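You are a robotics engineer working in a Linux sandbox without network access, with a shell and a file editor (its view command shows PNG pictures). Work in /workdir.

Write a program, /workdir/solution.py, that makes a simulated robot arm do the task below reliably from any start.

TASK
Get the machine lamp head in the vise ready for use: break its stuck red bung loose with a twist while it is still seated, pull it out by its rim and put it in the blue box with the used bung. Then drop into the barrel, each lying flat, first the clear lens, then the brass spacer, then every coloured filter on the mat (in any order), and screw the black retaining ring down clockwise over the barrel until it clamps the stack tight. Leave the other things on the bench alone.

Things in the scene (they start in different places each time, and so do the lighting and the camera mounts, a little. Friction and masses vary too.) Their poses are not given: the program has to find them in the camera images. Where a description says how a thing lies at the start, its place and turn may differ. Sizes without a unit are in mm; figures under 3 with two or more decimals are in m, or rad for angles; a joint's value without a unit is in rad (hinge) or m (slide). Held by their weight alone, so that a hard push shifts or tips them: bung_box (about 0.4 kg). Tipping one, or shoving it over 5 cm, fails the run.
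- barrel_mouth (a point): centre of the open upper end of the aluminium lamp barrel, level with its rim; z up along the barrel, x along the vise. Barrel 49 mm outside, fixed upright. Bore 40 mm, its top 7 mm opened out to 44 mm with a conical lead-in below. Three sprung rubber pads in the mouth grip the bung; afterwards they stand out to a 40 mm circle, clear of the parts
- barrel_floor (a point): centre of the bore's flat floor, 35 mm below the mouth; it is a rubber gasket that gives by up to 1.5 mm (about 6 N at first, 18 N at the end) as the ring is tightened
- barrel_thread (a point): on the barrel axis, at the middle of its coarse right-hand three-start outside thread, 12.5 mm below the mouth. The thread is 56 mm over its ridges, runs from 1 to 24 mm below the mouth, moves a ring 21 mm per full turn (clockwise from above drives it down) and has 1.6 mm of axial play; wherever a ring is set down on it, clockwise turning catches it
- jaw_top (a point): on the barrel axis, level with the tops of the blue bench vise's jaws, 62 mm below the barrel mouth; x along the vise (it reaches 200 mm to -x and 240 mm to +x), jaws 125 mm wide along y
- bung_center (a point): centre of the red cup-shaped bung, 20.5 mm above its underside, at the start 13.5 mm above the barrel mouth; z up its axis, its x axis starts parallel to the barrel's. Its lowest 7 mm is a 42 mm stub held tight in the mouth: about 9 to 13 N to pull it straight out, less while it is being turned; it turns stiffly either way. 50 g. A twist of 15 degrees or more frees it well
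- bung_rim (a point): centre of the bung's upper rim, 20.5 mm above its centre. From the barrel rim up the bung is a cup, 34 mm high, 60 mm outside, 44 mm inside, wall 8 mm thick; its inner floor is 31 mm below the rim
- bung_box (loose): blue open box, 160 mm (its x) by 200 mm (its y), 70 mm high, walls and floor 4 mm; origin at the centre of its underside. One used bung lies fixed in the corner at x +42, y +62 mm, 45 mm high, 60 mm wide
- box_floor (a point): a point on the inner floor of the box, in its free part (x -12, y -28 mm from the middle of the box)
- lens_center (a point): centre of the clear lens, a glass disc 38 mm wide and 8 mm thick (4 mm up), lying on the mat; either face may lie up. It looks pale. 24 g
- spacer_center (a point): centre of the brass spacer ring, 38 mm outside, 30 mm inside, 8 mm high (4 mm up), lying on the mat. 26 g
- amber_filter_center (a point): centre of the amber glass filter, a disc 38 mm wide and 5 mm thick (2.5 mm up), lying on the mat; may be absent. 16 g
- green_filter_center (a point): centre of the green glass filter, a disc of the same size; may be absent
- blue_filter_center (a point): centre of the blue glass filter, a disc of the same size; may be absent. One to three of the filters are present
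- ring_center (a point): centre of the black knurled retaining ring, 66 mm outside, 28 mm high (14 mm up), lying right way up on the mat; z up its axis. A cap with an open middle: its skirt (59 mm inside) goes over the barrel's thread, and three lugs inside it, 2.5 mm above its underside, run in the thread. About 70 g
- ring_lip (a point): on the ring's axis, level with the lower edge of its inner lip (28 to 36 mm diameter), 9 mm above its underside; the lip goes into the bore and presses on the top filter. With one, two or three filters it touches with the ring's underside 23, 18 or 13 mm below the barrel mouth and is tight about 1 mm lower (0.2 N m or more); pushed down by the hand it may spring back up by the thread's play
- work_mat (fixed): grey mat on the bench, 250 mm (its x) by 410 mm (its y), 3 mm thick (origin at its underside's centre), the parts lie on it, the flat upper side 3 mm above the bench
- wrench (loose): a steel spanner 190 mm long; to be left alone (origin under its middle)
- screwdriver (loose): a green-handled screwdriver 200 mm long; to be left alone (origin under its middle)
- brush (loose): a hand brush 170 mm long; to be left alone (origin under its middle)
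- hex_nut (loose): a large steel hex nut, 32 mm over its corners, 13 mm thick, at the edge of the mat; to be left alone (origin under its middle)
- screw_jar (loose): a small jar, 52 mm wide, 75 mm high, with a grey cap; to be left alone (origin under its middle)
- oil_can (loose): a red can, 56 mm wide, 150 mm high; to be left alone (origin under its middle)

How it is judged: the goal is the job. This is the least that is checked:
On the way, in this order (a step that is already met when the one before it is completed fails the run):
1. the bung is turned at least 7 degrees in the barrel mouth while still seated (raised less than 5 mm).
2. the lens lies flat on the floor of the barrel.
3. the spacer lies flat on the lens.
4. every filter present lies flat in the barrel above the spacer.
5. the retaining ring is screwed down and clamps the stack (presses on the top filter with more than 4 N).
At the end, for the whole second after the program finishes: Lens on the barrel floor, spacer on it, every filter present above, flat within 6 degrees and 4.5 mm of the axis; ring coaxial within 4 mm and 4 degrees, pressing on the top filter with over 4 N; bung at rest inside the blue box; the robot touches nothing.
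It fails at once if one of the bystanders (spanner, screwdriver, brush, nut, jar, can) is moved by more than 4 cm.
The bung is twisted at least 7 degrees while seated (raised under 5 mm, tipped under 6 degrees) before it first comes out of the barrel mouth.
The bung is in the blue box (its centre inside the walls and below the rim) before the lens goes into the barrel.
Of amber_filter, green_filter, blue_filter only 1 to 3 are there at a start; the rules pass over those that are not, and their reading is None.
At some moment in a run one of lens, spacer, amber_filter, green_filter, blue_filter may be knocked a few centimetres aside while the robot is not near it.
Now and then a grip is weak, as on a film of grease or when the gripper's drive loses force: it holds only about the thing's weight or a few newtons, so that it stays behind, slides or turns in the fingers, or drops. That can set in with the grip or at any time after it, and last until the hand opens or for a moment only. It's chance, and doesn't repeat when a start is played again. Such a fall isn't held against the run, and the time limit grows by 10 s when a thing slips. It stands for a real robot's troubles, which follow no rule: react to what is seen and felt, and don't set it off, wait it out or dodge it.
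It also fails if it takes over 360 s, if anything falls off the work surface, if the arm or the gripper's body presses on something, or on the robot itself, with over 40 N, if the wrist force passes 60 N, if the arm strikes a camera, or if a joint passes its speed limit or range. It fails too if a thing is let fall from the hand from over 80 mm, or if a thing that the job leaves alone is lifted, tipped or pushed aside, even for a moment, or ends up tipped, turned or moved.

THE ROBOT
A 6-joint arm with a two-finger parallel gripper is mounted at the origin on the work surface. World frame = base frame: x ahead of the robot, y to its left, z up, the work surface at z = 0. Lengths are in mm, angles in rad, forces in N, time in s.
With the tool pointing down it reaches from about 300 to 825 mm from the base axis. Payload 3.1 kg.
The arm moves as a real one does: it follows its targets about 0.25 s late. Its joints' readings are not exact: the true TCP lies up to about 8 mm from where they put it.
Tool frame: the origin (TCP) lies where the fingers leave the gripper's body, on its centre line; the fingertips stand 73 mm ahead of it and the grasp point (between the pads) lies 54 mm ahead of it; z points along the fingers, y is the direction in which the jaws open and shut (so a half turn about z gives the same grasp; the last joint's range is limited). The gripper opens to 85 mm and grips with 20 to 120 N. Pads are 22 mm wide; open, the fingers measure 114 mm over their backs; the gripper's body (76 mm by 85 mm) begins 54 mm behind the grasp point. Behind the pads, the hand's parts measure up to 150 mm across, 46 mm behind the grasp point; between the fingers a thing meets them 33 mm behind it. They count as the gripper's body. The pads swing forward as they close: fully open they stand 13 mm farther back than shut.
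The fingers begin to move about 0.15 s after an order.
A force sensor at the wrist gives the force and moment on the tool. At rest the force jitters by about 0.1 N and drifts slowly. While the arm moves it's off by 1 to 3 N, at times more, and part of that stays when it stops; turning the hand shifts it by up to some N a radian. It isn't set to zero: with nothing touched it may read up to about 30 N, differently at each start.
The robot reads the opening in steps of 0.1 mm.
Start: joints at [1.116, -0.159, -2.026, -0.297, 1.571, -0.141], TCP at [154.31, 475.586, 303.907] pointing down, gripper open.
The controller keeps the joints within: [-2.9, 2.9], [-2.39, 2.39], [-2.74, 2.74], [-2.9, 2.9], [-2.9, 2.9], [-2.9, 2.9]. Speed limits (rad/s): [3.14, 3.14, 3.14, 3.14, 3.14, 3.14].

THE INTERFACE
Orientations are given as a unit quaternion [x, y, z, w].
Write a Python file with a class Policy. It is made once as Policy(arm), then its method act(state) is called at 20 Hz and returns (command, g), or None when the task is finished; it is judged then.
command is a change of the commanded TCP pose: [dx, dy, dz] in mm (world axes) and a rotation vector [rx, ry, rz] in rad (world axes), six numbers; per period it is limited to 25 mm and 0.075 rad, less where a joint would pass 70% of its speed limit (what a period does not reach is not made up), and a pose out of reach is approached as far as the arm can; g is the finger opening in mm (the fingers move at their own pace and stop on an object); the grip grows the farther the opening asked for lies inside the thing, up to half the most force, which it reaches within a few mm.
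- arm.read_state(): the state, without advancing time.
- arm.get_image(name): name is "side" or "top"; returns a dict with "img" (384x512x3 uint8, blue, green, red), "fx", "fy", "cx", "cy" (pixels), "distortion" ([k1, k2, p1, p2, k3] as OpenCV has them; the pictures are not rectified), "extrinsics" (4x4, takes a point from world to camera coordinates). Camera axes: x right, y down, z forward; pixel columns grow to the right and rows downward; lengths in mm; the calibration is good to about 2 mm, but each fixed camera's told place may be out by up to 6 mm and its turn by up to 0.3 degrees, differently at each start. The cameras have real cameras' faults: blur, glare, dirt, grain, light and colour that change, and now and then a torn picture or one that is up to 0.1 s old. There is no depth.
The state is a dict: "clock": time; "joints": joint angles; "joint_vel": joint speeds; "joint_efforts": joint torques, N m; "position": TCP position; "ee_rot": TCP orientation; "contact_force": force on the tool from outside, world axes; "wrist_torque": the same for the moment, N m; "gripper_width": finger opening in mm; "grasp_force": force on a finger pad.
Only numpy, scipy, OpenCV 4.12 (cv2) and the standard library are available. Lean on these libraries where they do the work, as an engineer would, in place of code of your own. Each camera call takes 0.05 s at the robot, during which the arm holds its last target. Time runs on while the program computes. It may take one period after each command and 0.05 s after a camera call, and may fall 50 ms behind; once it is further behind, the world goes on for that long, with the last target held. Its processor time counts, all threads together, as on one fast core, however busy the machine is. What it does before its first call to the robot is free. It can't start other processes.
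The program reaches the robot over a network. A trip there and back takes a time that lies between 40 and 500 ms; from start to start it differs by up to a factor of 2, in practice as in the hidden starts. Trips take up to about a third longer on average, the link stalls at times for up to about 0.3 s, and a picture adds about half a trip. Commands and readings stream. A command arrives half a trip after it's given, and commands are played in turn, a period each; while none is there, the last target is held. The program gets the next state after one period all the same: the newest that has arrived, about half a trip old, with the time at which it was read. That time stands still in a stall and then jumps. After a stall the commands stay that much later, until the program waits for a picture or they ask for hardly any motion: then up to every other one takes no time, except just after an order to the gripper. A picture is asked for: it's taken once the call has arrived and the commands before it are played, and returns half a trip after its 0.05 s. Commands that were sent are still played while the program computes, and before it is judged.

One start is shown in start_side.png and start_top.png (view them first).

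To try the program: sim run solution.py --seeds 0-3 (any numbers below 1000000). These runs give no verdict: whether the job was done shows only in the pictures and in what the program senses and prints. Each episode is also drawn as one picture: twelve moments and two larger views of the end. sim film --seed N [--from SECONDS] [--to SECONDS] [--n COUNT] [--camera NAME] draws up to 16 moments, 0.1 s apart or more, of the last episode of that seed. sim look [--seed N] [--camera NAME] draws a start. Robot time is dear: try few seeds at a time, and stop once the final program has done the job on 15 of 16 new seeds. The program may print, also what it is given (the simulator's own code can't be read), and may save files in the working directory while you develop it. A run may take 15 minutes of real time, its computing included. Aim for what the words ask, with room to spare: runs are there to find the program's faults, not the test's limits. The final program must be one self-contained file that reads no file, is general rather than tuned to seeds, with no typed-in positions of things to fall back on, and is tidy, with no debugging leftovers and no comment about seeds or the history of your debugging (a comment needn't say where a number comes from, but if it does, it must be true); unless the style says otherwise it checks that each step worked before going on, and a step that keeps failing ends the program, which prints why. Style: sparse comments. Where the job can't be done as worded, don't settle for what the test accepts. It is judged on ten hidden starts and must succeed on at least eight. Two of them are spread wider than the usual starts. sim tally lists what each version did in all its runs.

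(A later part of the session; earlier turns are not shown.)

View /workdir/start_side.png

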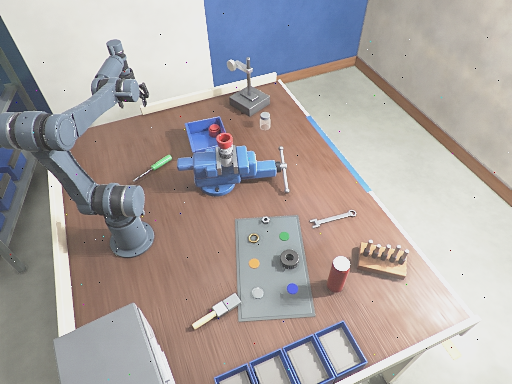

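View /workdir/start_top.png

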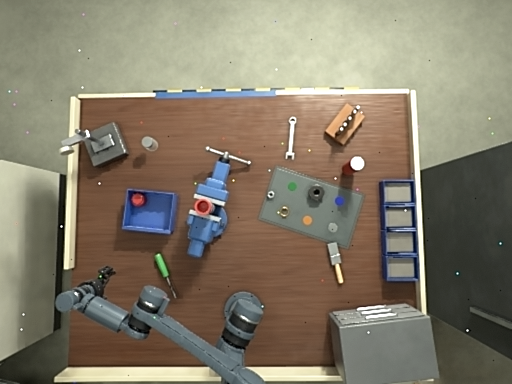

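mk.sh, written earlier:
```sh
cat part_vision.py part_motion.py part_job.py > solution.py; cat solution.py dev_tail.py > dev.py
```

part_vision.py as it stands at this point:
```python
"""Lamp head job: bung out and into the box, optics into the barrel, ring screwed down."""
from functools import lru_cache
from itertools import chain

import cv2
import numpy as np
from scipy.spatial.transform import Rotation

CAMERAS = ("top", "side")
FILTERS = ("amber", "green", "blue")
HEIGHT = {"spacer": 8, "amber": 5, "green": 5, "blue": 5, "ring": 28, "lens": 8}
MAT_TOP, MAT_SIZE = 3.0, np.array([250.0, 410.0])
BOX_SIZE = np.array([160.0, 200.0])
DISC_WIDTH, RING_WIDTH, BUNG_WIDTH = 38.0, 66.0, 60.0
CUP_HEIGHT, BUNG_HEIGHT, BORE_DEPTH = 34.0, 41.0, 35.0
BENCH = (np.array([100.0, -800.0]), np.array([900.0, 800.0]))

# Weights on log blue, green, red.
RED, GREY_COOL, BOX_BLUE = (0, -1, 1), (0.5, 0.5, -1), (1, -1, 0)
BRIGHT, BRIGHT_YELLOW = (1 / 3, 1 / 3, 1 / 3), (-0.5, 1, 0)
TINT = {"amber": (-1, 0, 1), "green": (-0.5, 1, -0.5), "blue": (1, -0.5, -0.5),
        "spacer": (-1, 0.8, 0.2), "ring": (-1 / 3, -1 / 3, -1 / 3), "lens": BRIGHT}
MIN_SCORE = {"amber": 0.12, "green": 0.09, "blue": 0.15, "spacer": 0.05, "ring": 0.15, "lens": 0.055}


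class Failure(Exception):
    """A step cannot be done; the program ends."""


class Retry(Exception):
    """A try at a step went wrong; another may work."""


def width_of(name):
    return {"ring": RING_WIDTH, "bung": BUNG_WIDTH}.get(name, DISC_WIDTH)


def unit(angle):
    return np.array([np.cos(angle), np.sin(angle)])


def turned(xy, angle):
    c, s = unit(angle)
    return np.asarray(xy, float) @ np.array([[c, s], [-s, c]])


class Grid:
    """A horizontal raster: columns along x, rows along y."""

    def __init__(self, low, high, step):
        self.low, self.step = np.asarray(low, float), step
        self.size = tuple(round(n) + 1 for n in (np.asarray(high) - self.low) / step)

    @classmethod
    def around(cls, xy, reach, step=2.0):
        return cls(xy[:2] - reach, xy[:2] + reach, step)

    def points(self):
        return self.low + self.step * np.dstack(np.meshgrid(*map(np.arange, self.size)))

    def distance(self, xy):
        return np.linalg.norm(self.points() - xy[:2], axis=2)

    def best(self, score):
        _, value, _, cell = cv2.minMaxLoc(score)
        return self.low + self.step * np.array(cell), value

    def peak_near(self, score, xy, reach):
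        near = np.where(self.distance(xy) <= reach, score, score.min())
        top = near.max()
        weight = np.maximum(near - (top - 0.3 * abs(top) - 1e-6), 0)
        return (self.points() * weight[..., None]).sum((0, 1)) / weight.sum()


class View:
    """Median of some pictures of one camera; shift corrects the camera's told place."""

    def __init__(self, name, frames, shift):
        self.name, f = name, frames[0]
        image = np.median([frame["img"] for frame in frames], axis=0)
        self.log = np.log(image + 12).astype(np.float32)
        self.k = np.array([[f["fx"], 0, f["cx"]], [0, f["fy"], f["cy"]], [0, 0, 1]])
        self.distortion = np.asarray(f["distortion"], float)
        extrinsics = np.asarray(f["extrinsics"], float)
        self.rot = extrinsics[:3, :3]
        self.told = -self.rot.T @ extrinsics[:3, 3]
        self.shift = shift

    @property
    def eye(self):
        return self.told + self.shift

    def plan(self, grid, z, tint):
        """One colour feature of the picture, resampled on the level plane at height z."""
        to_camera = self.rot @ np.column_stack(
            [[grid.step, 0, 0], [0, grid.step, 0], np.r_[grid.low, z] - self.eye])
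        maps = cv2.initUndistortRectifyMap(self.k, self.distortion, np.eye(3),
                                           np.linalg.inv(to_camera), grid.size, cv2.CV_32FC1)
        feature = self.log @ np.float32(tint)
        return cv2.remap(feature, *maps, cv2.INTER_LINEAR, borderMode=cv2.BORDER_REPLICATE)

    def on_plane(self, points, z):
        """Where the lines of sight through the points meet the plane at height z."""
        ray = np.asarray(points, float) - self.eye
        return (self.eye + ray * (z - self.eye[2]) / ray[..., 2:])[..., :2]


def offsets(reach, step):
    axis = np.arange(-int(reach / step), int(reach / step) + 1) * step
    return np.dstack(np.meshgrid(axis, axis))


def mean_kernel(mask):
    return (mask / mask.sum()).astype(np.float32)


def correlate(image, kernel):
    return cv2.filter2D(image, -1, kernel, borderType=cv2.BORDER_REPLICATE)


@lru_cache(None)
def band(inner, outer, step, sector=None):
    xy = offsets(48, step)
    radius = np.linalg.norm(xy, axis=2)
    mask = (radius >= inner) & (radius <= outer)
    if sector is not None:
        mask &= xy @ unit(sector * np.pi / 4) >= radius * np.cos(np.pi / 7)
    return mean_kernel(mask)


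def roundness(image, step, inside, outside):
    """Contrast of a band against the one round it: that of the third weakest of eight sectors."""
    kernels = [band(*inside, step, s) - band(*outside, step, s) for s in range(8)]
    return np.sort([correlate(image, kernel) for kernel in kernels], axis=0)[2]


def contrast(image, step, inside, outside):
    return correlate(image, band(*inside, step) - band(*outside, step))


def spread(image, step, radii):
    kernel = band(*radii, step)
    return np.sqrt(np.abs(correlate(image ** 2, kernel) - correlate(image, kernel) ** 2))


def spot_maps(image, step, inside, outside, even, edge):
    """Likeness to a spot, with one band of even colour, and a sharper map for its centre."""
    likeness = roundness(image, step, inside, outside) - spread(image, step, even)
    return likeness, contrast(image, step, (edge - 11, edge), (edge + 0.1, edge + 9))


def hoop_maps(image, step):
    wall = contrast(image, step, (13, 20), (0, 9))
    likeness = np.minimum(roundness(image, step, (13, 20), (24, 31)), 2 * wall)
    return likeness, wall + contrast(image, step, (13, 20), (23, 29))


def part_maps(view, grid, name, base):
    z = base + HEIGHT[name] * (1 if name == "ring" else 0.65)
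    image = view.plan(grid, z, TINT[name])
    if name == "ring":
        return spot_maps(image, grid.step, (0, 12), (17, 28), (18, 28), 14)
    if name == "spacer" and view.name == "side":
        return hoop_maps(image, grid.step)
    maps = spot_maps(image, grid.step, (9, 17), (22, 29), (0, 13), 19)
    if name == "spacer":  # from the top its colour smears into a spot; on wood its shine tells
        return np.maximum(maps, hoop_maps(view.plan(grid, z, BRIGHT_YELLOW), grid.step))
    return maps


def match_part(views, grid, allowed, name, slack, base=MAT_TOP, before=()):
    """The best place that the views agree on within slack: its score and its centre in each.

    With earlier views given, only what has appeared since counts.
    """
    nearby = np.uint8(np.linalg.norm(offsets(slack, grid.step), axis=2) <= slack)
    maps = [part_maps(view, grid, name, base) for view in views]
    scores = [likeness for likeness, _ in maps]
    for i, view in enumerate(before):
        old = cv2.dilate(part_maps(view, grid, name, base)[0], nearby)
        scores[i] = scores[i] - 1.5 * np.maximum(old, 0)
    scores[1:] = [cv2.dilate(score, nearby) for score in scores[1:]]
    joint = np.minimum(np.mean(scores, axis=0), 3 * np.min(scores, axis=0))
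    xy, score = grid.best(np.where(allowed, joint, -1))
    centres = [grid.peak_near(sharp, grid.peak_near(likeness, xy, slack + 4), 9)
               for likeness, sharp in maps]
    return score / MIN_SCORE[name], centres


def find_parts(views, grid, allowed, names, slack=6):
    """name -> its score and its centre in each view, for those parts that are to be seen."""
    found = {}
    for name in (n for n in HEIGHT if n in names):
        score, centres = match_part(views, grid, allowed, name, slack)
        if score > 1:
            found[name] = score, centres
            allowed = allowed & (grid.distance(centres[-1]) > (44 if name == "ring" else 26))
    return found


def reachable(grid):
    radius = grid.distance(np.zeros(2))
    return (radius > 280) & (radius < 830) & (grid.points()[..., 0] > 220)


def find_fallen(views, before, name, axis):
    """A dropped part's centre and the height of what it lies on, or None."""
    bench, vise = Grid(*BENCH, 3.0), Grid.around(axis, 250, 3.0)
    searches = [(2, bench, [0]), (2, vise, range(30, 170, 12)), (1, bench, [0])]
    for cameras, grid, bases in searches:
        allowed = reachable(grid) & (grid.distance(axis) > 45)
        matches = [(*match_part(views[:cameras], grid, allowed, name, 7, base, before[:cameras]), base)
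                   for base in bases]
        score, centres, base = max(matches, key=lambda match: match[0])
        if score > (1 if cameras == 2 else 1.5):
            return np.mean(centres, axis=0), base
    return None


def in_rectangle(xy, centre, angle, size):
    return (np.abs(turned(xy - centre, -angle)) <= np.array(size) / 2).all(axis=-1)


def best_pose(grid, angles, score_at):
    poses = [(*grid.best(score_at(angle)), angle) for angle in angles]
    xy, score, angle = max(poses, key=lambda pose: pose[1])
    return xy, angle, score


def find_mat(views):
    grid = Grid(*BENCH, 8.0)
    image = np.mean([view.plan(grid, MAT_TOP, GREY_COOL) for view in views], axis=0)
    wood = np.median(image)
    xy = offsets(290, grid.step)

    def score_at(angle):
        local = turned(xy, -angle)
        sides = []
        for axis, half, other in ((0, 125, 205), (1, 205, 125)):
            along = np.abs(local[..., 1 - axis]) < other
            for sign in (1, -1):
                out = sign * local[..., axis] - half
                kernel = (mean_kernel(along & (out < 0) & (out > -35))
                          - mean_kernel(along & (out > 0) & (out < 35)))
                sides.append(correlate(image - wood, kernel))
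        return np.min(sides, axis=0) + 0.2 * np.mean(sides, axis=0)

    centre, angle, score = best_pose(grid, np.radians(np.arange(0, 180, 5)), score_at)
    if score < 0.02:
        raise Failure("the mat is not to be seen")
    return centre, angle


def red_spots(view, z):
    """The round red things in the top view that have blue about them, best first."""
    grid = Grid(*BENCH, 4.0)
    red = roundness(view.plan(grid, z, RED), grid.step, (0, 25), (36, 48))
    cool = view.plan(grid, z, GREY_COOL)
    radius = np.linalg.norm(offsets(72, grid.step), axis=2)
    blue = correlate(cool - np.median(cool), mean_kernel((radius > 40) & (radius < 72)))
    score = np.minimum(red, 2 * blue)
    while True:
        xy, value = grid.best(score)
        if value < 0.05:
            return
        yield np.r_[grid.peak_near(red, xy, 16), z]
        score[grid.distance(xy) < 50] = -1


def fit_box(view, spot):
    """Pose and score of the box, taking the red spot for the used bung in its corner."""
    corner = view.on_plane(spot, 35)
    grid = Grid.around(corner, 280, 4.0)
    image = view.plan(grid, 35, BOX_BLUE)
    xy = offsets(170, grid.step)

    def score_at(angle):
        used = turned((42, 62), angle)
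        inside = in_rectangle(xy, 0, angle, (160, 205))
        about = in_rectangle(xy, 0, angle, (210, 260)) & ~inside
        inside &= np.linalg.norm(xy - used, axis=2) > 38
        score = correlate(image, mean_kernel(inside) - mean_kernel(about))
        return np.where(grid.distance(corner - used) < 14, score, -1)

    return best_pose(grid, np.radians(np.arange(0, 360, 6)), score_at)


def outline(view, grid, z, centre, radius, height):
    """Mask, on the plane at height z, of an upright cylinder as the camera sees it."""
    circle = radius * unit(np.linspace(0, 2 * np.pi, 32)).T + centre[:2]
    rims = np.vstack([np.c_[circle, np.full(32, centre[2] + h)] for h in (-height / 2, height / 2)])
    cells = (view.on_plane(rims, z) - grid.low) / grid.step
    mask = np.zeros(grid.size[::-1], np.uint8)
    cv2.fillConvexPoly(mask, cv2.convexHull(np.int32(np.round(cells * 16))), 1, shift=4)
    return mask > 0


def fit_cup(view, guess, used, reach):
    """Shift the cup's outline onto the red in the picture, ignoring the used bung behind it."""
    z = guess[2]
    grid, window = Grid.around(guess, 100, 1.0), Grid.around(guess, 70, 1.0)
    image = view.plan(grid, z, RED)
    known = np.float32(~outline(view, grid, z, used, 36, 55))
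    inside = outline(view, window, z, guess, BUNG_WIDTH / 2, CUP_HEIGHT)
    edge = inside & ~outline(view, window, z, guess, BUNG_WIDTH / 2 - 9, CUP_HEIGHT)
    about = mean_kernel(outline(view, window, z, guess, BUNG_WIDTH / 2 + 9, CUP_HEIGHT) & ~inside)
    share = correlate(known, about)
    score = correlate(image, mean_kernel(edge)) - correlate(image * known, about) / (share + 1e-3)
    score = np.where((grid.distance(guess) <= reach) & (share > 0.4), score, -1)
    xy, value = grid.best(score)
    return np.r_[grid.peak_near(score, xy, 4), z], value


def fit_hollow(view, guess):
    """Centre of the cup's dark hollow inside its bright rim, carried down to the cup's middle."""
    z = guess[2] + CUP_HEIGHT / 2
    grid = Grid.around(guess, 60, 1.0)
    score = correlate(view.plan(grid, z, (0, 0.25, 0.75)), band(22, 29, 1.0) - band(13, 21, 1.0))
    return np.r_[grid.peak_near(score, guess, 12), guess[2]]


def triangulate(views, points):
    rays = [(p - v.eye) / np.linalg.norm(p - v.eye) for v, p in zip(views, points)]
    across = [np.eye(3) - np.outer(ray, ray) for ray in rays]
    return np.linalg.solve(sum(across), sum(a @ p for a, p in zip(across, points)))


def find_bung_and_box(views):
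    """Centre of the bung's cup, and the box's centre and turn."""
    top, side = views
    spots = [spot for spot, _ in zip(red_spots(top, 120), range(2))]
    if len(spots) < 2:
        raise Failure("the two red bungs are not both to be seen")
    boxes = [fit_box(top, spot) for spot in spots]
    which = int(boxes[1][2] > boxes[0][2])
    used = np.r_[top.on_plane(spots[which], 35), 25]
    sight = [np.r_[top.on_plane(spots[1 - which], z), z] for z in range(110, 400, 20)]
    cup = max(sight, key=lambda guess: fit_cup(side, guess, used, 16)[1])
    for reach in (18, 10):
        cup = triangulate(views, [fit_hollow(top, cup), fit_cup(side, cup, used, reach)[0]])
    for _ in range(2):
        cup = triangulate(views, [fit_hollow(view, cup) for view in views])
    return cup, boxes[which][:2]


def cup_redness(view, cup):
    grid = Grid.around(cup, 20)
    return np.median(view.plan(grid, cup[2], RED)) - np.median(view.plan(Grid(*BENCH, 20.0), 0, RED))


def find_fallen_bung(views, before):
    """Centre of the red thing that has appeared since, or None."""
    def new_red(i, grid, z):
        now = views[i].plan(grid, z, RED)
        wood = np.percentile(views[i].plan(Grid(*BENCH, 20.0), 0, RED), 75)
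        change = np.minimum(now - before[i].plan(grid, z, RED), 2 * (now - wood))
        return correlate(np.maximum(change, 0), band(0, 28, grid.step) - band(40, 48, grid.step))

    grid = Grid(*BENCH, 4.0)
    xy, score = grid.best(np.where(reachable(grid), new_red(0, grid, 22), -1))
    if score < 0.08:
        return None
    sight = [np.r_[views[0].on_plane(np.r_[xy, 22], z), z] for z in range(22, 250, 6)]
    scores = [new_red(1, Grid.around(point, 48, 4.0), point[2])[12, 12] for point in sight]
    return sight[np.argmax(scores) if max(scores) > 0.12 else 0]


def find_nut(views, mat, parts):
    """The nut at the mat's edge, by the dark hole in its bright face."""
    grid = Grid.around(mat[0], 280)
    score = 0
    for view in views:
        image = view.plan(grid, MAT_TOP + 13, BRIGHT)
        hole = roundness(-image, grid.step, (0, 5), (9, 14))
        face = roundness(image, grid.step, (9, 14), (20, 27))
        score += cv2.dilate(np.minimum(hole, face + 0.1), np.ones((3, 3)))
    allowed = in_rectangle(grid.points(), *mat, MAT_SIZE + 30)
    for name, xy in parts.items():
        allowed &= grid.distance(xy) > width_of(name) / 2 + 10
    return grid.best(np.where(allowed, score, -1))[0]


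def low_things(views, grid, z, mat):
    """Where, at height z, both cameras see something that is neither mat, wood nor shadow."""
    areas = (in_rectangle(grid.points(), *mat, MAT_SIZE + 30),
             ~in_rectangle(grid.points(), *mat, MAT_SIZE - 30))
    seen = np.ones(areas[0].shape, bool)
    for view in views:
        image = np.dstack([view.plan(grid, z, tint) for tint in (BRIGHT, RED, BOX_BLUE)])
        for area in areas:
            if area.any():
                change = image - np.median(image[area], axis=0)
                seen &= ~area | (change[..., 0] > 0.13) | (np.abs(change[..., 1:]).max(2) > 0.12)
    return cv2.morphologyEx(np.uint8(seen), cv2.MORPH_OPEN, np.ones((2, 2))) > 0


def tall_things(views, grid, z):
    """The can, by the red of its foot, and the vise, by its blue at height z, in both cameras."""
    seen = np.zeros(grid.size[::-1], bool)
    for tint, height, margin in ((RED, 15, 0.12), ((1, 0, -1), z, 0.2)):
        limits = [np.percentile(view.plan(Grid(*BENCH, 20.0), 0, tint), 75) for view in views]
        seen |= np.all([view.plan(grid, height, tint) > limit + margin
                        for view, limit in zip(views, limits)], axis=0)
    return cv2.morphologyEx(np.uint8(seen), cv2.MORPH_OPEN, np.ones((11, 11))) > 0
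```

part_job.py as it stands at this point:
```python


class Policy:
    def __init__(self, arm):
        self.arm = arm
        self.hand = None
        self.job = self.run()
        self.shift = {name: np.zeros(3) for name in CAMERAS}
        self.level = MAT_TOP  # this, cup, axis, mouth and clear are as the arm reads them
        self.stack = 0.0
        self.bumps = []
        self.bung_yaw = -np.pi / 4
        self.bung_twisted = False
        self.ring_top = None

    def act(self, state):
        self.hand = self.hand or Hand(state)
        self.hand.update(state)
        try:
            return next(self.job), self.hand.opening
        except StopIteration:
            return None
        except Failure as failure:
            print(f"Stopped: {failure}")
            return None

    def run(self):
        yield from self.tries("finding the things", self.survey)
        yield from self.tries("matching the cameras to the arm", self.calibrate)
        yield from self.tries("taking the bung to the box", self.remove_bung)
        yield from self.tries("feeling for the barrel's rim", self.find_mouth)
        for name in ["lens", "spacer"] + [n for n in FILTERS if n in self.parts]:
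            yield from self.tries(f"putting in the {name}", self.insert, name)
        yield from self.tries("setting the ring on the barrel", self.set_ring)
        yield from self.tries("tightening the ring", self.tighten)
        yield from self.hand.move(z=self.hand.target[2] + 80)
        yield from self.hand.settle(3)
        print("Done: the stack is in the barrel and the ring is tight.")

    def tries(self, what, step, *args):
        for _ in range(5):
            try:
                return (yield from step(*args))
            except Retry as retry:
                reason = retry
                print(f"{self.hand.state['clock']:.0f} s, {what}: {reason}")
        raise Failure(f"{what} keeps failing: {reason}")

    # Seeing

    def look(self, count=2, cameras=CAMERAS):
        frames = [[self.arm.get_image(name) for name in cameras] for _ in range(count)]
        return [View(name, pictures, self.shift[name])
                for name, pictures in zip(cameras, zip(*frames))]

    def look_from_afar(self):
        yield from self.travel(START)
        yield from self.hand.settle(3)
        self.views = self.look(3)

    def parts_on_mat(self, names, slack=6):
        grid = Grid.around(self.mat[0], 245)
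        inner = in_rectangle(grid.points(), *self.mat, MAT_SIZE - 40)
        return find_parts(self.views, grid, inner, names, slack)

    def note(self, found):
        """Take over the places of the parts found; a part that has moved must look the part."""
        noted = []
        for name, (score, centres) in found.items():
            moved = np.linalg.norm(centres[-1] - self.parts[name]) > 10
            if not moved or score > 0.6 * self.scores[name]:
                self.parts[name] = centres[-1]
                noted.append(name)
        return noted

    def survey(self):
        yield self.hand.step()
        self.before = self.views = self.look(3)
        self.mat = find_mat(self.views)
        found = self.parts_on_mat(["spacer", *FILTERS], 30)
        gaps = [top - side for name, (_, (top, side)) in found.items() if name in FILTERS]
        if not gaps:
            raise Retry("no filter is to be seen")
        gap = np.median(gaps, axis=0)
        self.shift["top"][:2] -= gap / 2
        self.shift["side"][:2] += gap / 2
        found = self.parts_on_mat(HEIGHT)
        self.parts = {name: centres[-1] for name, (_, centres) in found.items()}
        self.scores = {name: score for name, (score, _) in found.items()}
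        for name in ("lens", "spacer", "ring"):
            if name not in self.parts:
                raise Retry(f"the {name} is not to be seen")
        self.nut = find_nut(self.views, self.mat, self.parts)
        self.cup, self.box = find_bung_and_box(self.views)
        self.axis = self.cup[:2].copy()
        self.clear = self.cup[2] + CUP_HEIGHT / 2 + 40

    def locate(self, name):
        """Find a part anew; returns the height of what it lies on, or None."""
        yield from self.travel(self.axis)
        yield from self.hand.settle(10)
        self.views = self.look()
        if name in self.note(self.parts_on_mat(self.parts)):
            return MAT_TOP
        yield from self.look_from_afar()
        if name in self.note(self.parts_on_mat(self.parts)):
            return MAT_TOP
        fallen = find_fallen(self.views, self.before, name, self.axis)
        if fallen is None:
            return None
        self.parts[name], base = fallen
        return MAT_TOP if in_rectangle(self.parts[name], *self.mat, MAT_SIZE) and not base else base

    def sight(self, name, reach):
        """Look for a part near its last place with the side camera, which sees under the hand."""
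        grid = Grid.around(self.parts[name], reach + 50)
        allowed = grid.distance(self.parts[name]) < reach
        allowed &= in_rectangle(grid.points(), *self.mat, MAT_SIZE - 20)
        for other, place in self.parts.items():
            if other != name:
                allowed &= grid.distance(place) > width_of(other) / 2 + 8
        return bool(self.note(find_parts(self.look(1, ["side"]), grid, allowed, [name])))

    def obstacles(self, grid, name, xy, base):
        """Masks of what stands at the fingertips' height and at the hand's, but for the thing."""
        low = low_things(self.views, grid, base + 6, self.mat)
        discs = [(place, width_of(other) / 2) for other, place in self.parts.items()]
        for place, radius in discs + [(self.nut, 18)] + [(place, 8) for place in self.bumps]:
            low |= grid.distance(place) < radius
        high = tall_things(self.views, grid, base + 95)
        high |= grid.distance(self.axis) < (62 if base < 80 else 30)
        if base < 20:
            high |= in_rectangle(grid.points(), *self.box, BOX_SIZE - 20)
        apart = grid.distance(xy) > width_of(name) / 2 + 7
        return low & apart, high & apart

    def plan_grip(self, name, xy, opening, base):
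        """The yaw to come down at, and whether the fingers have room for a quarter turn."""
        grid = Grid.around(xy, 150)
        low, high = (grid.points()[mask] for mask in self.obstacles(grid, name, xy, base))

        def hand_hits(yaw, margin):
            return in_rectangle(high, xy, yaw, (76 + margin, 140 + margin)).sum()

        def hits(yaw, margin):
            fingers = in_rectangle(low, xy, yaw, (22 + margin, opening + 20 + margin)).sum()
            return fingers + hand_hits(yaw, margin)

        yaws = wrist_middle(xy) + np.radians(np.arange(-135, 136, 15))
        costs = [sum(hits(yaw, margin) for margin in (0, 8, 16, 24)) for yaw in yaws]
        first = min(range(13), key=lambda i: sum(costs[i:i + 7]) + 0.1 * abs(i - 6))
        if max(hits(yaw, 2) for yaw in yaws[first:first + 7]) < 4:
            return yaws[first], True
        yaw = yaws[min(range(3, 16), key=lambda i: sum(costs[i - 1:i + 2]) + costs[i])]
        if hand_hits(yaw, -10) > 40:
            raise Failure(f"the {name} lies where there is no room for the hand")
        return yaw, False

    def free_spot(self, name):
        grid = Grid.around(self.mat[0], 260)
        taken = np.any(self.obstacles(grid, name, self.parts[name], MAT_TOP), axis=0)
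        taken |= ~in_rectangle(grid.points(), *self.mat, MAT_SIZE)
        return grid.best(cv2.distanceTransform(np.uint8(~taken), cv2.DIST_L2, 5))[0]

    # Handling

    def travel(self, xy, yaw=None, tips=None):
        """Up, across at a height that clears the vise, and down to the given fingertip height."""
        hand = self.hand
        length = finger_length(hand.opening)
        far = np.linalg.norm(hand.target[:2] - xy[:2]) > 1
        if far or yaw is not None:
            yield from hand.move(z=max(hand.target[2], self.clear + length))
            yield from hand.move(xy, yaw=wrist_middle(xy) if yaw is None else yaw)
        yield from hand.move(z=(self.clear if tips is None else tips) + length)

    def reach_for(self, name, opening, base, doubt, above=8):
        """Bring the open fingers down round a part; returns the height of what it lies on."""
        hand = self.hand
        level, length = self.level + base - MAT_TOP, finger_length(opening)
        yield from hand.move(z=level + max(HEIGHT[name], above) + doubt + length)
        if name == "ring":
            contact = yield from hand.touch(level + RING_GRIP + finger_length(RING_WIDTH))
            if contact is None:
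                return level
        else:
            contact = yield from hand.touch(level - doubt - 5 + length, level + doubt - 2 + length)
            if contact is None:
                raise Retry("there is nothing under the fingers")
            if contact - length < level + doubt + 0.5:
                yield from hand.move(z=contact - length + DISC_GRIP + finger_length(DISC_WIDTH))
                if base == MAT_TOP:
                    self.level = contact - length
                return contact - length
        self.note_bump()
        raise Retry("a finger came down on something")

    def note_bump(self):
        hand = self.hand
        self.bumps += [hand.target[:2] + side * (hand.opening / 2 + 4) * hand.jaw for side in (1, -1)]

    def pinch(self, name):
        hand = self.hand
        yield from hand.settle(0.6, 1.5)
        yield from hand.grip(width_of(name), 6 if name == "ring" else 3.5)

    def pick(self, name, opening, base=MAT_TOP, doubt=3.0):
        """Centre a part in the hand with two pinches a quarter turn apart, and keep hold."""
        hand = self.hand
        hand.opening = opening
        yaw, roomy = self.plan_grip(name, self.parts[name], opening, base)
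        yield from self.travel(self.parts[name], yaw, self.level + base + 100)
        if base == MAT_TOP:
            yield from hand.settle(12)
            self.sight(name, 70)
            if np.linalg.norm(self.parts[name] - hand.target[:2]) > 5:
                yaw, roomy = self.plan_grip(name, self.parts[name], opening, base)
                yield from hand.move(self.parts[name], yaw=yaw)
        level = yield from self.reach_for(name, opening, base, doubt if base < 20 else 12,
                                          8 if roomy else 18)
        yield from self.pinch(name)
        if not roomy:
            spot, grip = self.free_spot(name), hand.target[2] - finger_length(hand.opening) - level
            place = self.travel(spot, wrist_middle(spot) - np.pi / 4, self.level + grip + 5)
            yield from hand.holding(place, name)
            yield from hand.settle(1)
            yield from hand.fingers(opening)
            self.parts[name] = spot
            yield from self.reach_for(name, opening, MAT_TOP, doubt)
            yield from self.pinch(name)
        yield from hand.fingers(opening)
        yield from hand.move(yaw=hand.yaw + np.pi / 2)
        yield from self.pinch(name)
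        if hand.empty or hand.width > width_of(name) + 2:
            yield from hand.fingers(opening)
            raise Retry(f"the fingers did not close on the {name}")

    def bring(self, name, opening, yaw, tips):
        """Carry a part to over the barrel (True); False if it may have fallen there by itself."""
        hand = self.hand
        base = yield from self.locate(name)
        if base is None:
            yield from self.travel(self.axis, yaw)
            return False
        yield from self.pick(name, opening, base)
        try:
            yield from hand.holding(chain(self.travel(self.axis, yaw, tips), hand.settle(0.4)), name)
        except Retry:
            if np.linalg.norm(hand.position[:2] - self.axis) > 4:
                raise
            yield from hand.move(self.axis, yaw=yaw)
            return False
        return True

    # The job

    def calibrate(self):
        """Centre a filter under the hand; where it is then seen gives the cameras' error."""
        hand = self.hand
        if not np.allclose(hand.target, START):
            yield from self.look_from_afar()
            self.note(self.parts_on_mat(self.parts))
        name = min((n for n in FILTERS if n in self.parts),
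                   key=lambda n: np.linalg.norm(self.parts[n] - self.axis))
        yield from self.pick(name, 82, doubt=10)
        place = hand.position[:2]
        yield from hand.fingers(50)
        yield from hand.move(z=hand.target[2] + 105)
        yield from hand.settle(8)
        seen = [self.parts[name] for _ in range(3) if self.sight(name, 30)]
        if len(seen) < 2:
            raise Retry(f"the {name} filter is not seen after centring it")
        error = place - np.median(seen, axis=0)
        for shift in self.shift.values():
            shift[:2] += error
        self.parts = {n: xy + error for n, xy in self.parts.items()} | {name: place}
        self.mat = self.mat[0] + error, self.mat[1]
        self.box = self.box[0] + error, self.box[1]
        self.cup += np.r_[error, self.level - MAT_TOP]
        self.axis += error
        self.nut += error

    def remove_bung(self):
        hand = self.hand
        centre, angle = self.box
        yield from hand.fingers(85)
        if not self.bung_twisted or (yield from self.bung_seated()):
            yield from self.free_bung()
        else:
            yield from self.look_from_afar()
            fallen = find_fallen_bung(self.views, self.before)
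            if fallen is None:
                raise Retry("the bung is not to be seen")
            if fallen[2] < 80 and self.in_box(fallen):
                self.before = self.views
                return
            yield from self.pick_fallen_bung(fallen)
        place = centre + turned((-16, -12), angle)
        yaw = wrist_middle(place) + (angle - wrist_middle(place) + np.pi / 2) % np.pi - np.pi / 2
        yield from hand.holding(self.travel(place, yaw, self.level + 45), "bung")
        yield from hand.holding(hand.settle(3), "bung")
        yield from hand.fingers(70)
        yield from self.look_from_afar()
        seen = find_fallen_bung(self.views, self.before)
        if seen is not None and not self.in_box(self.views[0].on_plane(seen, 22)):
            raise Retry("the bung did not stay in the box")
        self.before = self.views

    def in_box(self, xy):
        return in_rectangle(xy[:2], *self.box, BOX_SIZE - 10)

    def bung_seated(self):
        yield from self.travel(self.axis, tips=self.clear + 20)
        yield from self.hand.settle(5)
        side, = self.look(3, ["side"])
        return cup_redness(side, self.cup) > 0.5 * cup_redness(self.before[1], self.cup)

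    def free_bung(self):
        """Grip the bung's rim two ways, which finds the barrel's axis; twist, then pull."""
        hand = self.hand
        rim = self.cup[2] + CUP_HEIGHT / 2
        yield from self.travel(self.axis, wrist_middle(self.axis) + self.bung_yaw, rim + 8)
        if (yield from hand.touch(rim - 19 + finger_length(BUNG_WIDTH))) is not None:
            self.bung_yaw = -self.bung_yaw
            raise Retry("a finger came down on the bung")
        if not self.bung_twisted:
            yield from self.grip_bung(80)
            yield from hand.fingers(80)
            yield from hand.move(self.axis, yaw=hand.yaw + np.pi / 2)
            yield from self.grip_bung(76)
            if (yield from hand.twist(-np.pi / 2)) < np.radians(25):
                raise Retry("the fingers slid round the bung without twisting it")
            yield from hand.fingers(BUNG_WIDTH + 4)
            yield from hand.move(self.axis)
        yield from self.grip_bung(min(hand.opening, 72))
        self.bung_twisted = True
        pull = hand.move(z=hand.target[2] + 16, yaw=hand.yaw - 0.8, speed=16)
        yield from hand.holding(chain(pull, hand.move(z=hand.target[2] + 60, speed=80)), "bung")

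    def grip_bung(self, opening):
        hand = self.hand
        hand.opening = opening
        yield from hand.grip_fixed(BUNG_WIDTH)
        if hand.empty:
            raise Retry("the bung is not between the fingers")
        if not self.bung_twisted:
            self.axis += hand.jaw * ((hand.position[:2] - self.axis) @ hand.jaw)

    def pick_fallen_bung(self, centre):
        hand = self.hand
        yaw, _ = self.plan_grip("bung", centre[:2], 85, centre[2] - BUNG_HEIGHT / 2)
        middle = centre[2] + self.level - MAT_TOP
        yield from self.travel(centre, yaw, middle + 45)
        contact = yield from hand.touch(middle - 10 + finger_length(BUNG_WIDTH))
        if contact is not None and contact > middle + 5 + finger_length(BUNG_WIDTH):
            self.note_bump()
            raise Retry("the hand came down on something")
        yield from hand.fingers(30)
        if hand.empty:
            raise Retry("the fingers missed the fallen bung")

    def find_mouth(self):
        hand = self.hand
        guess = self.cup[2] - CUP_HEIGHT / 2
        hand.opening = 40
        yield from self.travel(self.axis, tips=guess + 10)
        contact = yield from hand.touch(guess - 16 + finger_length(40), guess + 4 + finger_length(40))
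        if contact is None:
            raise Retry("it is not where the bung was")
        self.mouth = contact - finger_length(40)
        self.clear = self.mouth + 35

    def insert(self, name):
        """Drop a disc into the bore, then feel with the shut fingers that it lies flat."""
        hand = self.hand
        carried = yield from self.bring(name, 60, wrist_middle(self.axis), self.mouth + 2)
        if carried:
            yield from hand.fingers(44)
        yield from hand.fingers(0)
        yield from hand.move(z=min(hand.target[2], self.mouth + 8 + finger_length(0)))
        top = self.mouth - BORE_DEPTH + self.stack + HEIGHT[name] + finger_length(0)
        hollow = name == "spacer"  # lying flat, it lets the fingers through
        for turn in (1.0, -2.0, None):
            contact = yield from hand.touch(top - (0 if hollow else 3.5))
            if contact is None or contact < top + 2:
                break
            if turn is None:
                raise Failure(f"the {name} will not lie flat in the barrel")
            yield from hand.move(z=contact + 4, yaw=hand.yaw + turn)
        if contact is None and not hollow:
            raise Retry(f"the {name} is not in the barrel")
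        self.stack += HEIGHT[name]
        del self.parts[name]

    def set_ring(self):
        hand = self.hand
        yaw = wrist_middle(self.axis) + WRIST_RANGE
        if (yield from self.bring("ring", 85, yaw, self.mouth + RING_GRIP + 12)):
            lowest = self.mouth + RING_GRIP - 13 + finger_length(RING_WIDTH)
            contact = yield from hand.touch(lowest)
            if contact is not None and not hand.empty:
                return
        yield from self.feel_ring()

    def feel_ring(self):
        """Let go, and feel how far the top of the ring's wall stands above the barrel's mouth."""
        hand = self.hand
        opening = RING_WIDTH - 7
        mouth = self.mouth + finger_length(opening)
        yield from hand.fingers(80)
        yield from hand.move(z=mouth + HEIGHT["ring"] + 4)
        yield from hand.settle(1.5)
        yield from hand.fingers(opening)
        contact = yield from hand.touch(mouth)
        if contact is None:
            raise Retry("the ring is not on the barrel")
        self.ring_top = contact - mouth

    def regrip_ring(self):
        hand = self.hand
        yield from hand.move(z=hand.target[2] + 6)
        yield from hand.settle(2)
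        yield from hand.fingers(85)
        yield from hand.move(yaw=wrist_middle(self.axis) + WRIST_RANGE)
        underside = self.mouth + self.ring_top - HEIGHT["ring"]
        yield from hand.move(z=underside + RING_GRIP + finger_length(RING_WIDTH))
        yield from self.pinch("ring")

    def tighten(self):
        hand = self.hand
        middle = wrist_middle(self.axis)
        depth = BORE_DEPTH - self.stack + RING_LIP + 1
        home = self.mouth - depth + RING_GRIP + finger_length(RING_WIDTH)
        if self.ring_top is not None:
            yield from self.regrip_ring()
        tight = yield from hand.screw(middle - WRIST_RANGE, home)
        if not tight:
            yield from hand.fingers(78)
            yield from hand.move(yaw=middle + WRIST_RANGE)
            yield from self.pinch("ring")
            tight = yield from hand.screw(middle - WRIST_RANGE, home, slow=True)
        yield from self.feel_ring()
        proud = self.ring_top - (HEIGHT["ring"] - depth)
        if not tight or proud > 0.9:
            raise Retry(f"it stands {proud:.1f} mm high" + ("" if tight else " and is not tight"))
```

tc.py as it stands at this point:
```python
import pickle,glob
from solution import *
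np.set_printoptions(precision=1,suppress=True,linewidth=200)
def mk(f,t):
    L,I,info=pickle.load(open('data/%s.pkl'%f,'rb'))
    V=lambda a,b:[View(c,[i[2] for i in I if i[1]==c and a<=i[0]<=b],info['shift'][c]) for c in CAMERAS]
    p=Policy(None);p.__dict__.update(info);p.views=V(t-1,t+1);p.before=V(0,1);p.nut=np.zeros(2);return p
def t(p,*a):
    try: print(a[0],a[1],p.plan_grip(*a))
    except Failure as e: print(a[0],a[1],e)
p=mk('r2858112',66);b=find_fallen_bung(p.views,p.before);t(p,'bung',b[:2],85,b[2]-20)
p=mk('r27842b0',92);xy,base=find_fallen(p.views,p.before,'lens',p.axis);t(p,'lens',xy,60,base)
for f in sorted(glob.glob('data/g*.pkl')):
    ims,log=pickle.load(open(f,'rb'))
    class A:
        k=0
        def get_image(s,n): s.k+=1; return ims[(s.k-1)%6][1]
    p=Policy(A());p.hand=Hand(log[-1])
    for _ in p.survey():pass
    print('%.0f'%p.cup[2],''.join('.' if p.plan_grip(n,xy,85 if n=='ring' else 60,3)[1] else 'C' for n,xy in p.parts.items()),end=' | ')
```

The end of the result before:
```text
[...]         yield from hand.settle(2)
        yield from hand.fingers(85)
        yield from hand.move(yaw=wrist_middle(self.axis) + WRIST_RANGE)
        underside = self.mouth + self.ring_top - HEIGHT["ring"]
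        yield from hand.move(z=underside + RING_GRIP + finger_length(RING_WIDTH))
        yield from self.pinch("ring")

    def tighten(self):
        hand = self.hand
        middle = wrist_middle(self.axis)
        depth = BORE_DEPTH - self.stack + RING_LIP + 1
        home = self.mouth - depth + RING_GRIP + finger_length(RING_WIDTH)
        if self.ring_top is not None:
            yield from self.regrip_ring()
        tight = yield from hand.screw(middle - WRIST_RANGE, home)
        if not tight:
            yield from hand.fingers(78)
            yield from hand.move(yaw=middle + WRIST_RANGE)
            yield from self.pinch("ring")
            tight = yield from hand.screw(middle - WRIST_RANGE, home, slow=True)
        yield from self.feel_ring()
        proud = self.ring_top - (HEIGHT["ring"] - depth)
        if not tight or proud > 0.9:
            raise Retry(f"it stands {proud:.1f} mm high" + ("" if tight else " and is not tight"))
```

```bash
cd /workdir; python3 - <<'E'
s=open('part_vision.py').read()
a=s.index('def tall_things')
s=s[:a]+'''def can_foot(views, grid):
    """Where both cameras see something redder than the wood standing on the bench."""
    seen = [view.plan(grid, 15, RED) > wood_redness(view) + 0.12 for view in views]
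    return cv2.morphologyEx(np.uint8(np.all(seen, axis=0)), cv2.MORPH_OPEN, np.ones((11, 11))) > 0


def find_vise_turn(view, cup):
    grid = Grid.around(cup, 190, 4.0)
    cool = view.plan(grid, cup[2] - 110, GREY_COOL)
    cool = np.minimum(cool, np.percentile(cool, 85))
    return max(np.radians(np.arange(0, 180, 3)),
               key=lambda turn: cool[in_rectangle(grid.points(), cup[:2], turn, (380, 50))].mean())
'''
s=s.replace('''def cup_redness(view, cup):
    grid = Grid.around(cup, 20)
    return np.median(view.plan(grid, cup[2], RED)) - np.median(view.plan(Grid(*BENCH, 20.0), 0, RED))
''','''def wood_redness(view, percentile=75):
    return np.percentile(view.plan(Grid(*BENCH, 20.0), 0, RED), percentile)


def cup_redness(view, cup):
    return np.median(view.plan(Grid.around(cup, 20), cup[2], RED)) - wood_redness(view, 50)
''').replace('''        wood = np.percentile(views[i].plan(Grid(*BENCH, 20.0), 0, RED), 75)
        change = np.minimum(now - before[i].plan(grid, z, RED), 2 * (now - wood))''','''        change = np.minimum(now - before[i].plan(grid, z, RED), 2 * (now - wood_redness(views[i])))''')
open('part_vision.py','w').write(s)
s=open('part_job.py').read()
a=s.index('        high = tall_things');b=s.index('        def hits(')
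s=s[:a]+'''        high = grid.distance(self.axis) < 30
        if base < 80:
            for size in ((200, 125), (480, 80)):
                high |= in_rectangle(grid.points(), self.axis, self.vise_turn, size)
        apart = grid.distance(xy) > width_of(name) / 2 + 7
        box = in_rectangle(grid.points(), *self.box, BOX_SIZE + 20)
        return low & apart | box, high | can_foot(self.views, grid) & apart

    def plan_grip(self, name, xy, opening, base):
        """The yaw to come down at, and whether the fingers have room for a quarter turn."""
        grid = Grid.around(xy, 150)
        low, high = (grid.points()[mask] for mask in self.obstacles(grid, name, xy, base))

        def finger_hits(yaw, margin):
            return in_rectangle(low, xy, yaw, (22 + margin, opening + 20 + margin)).sum()

        def hand_hits(yaw, margin):
            return sum(in_rectangle(high, xy, yaw, np.add(size, margin)).sum()
                       for size in ((76, 85), (40, 145)))

'''+s[b:]
s=s.replace('''            fingers = in_rectangle(low, xy, yaw, (22 + margin, opening + 20 + margin)).sum()
            return fingers + hand_hits(yaw, margin)''','''            return finger_hits(yaw, margin) + hand_hits(yaw, margin)''')
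s=s.replace('''        if hand_hits(yaw, -10) > 40:
''','''        on_bench = base < 20 and base != MAT_TOP
        if hand_hits(yaw, -10) > 40 or on_bench and finger_hits(yaw, 16) > 60:
''')
s=s.replace("        self.axis = self.cup[:2].copy()\n","        self.vise_turn = find_vise_turn(self.views[0], self.cup)\n        self.axis = self.cup[:2].copy()\n")
open('part_job.py','w').write(s)
s=open('tc.py').read()
s=s.replace("p.nut=np.zeros(2);","p.nut=np.zeros(2);p.vise_turn=find_vise_turn(p.before[0],p.cup);").replace("print('%.0f'%p.cup[2],","print('%.0f'%np.degrees(p.vise_turn),")
open('tc.py','w').write(s)
E
sh mk.sh; python3 tc.py
```

```text
bung [576. 336.] the bung lies where there is no room for the hand
lens [561.8 119.7] (np.float64(-1.4830337657018682), False)
174 .... | 12 .... | 168 ...... | 162 .... | 0 ..... | 174 .... | 174 ..... | 168 ...... | 177 ..... | 174 .... | 0 .... | 162 .... | 165 ..... | 171 ...... | 162 ...... | 12 ...... |
```

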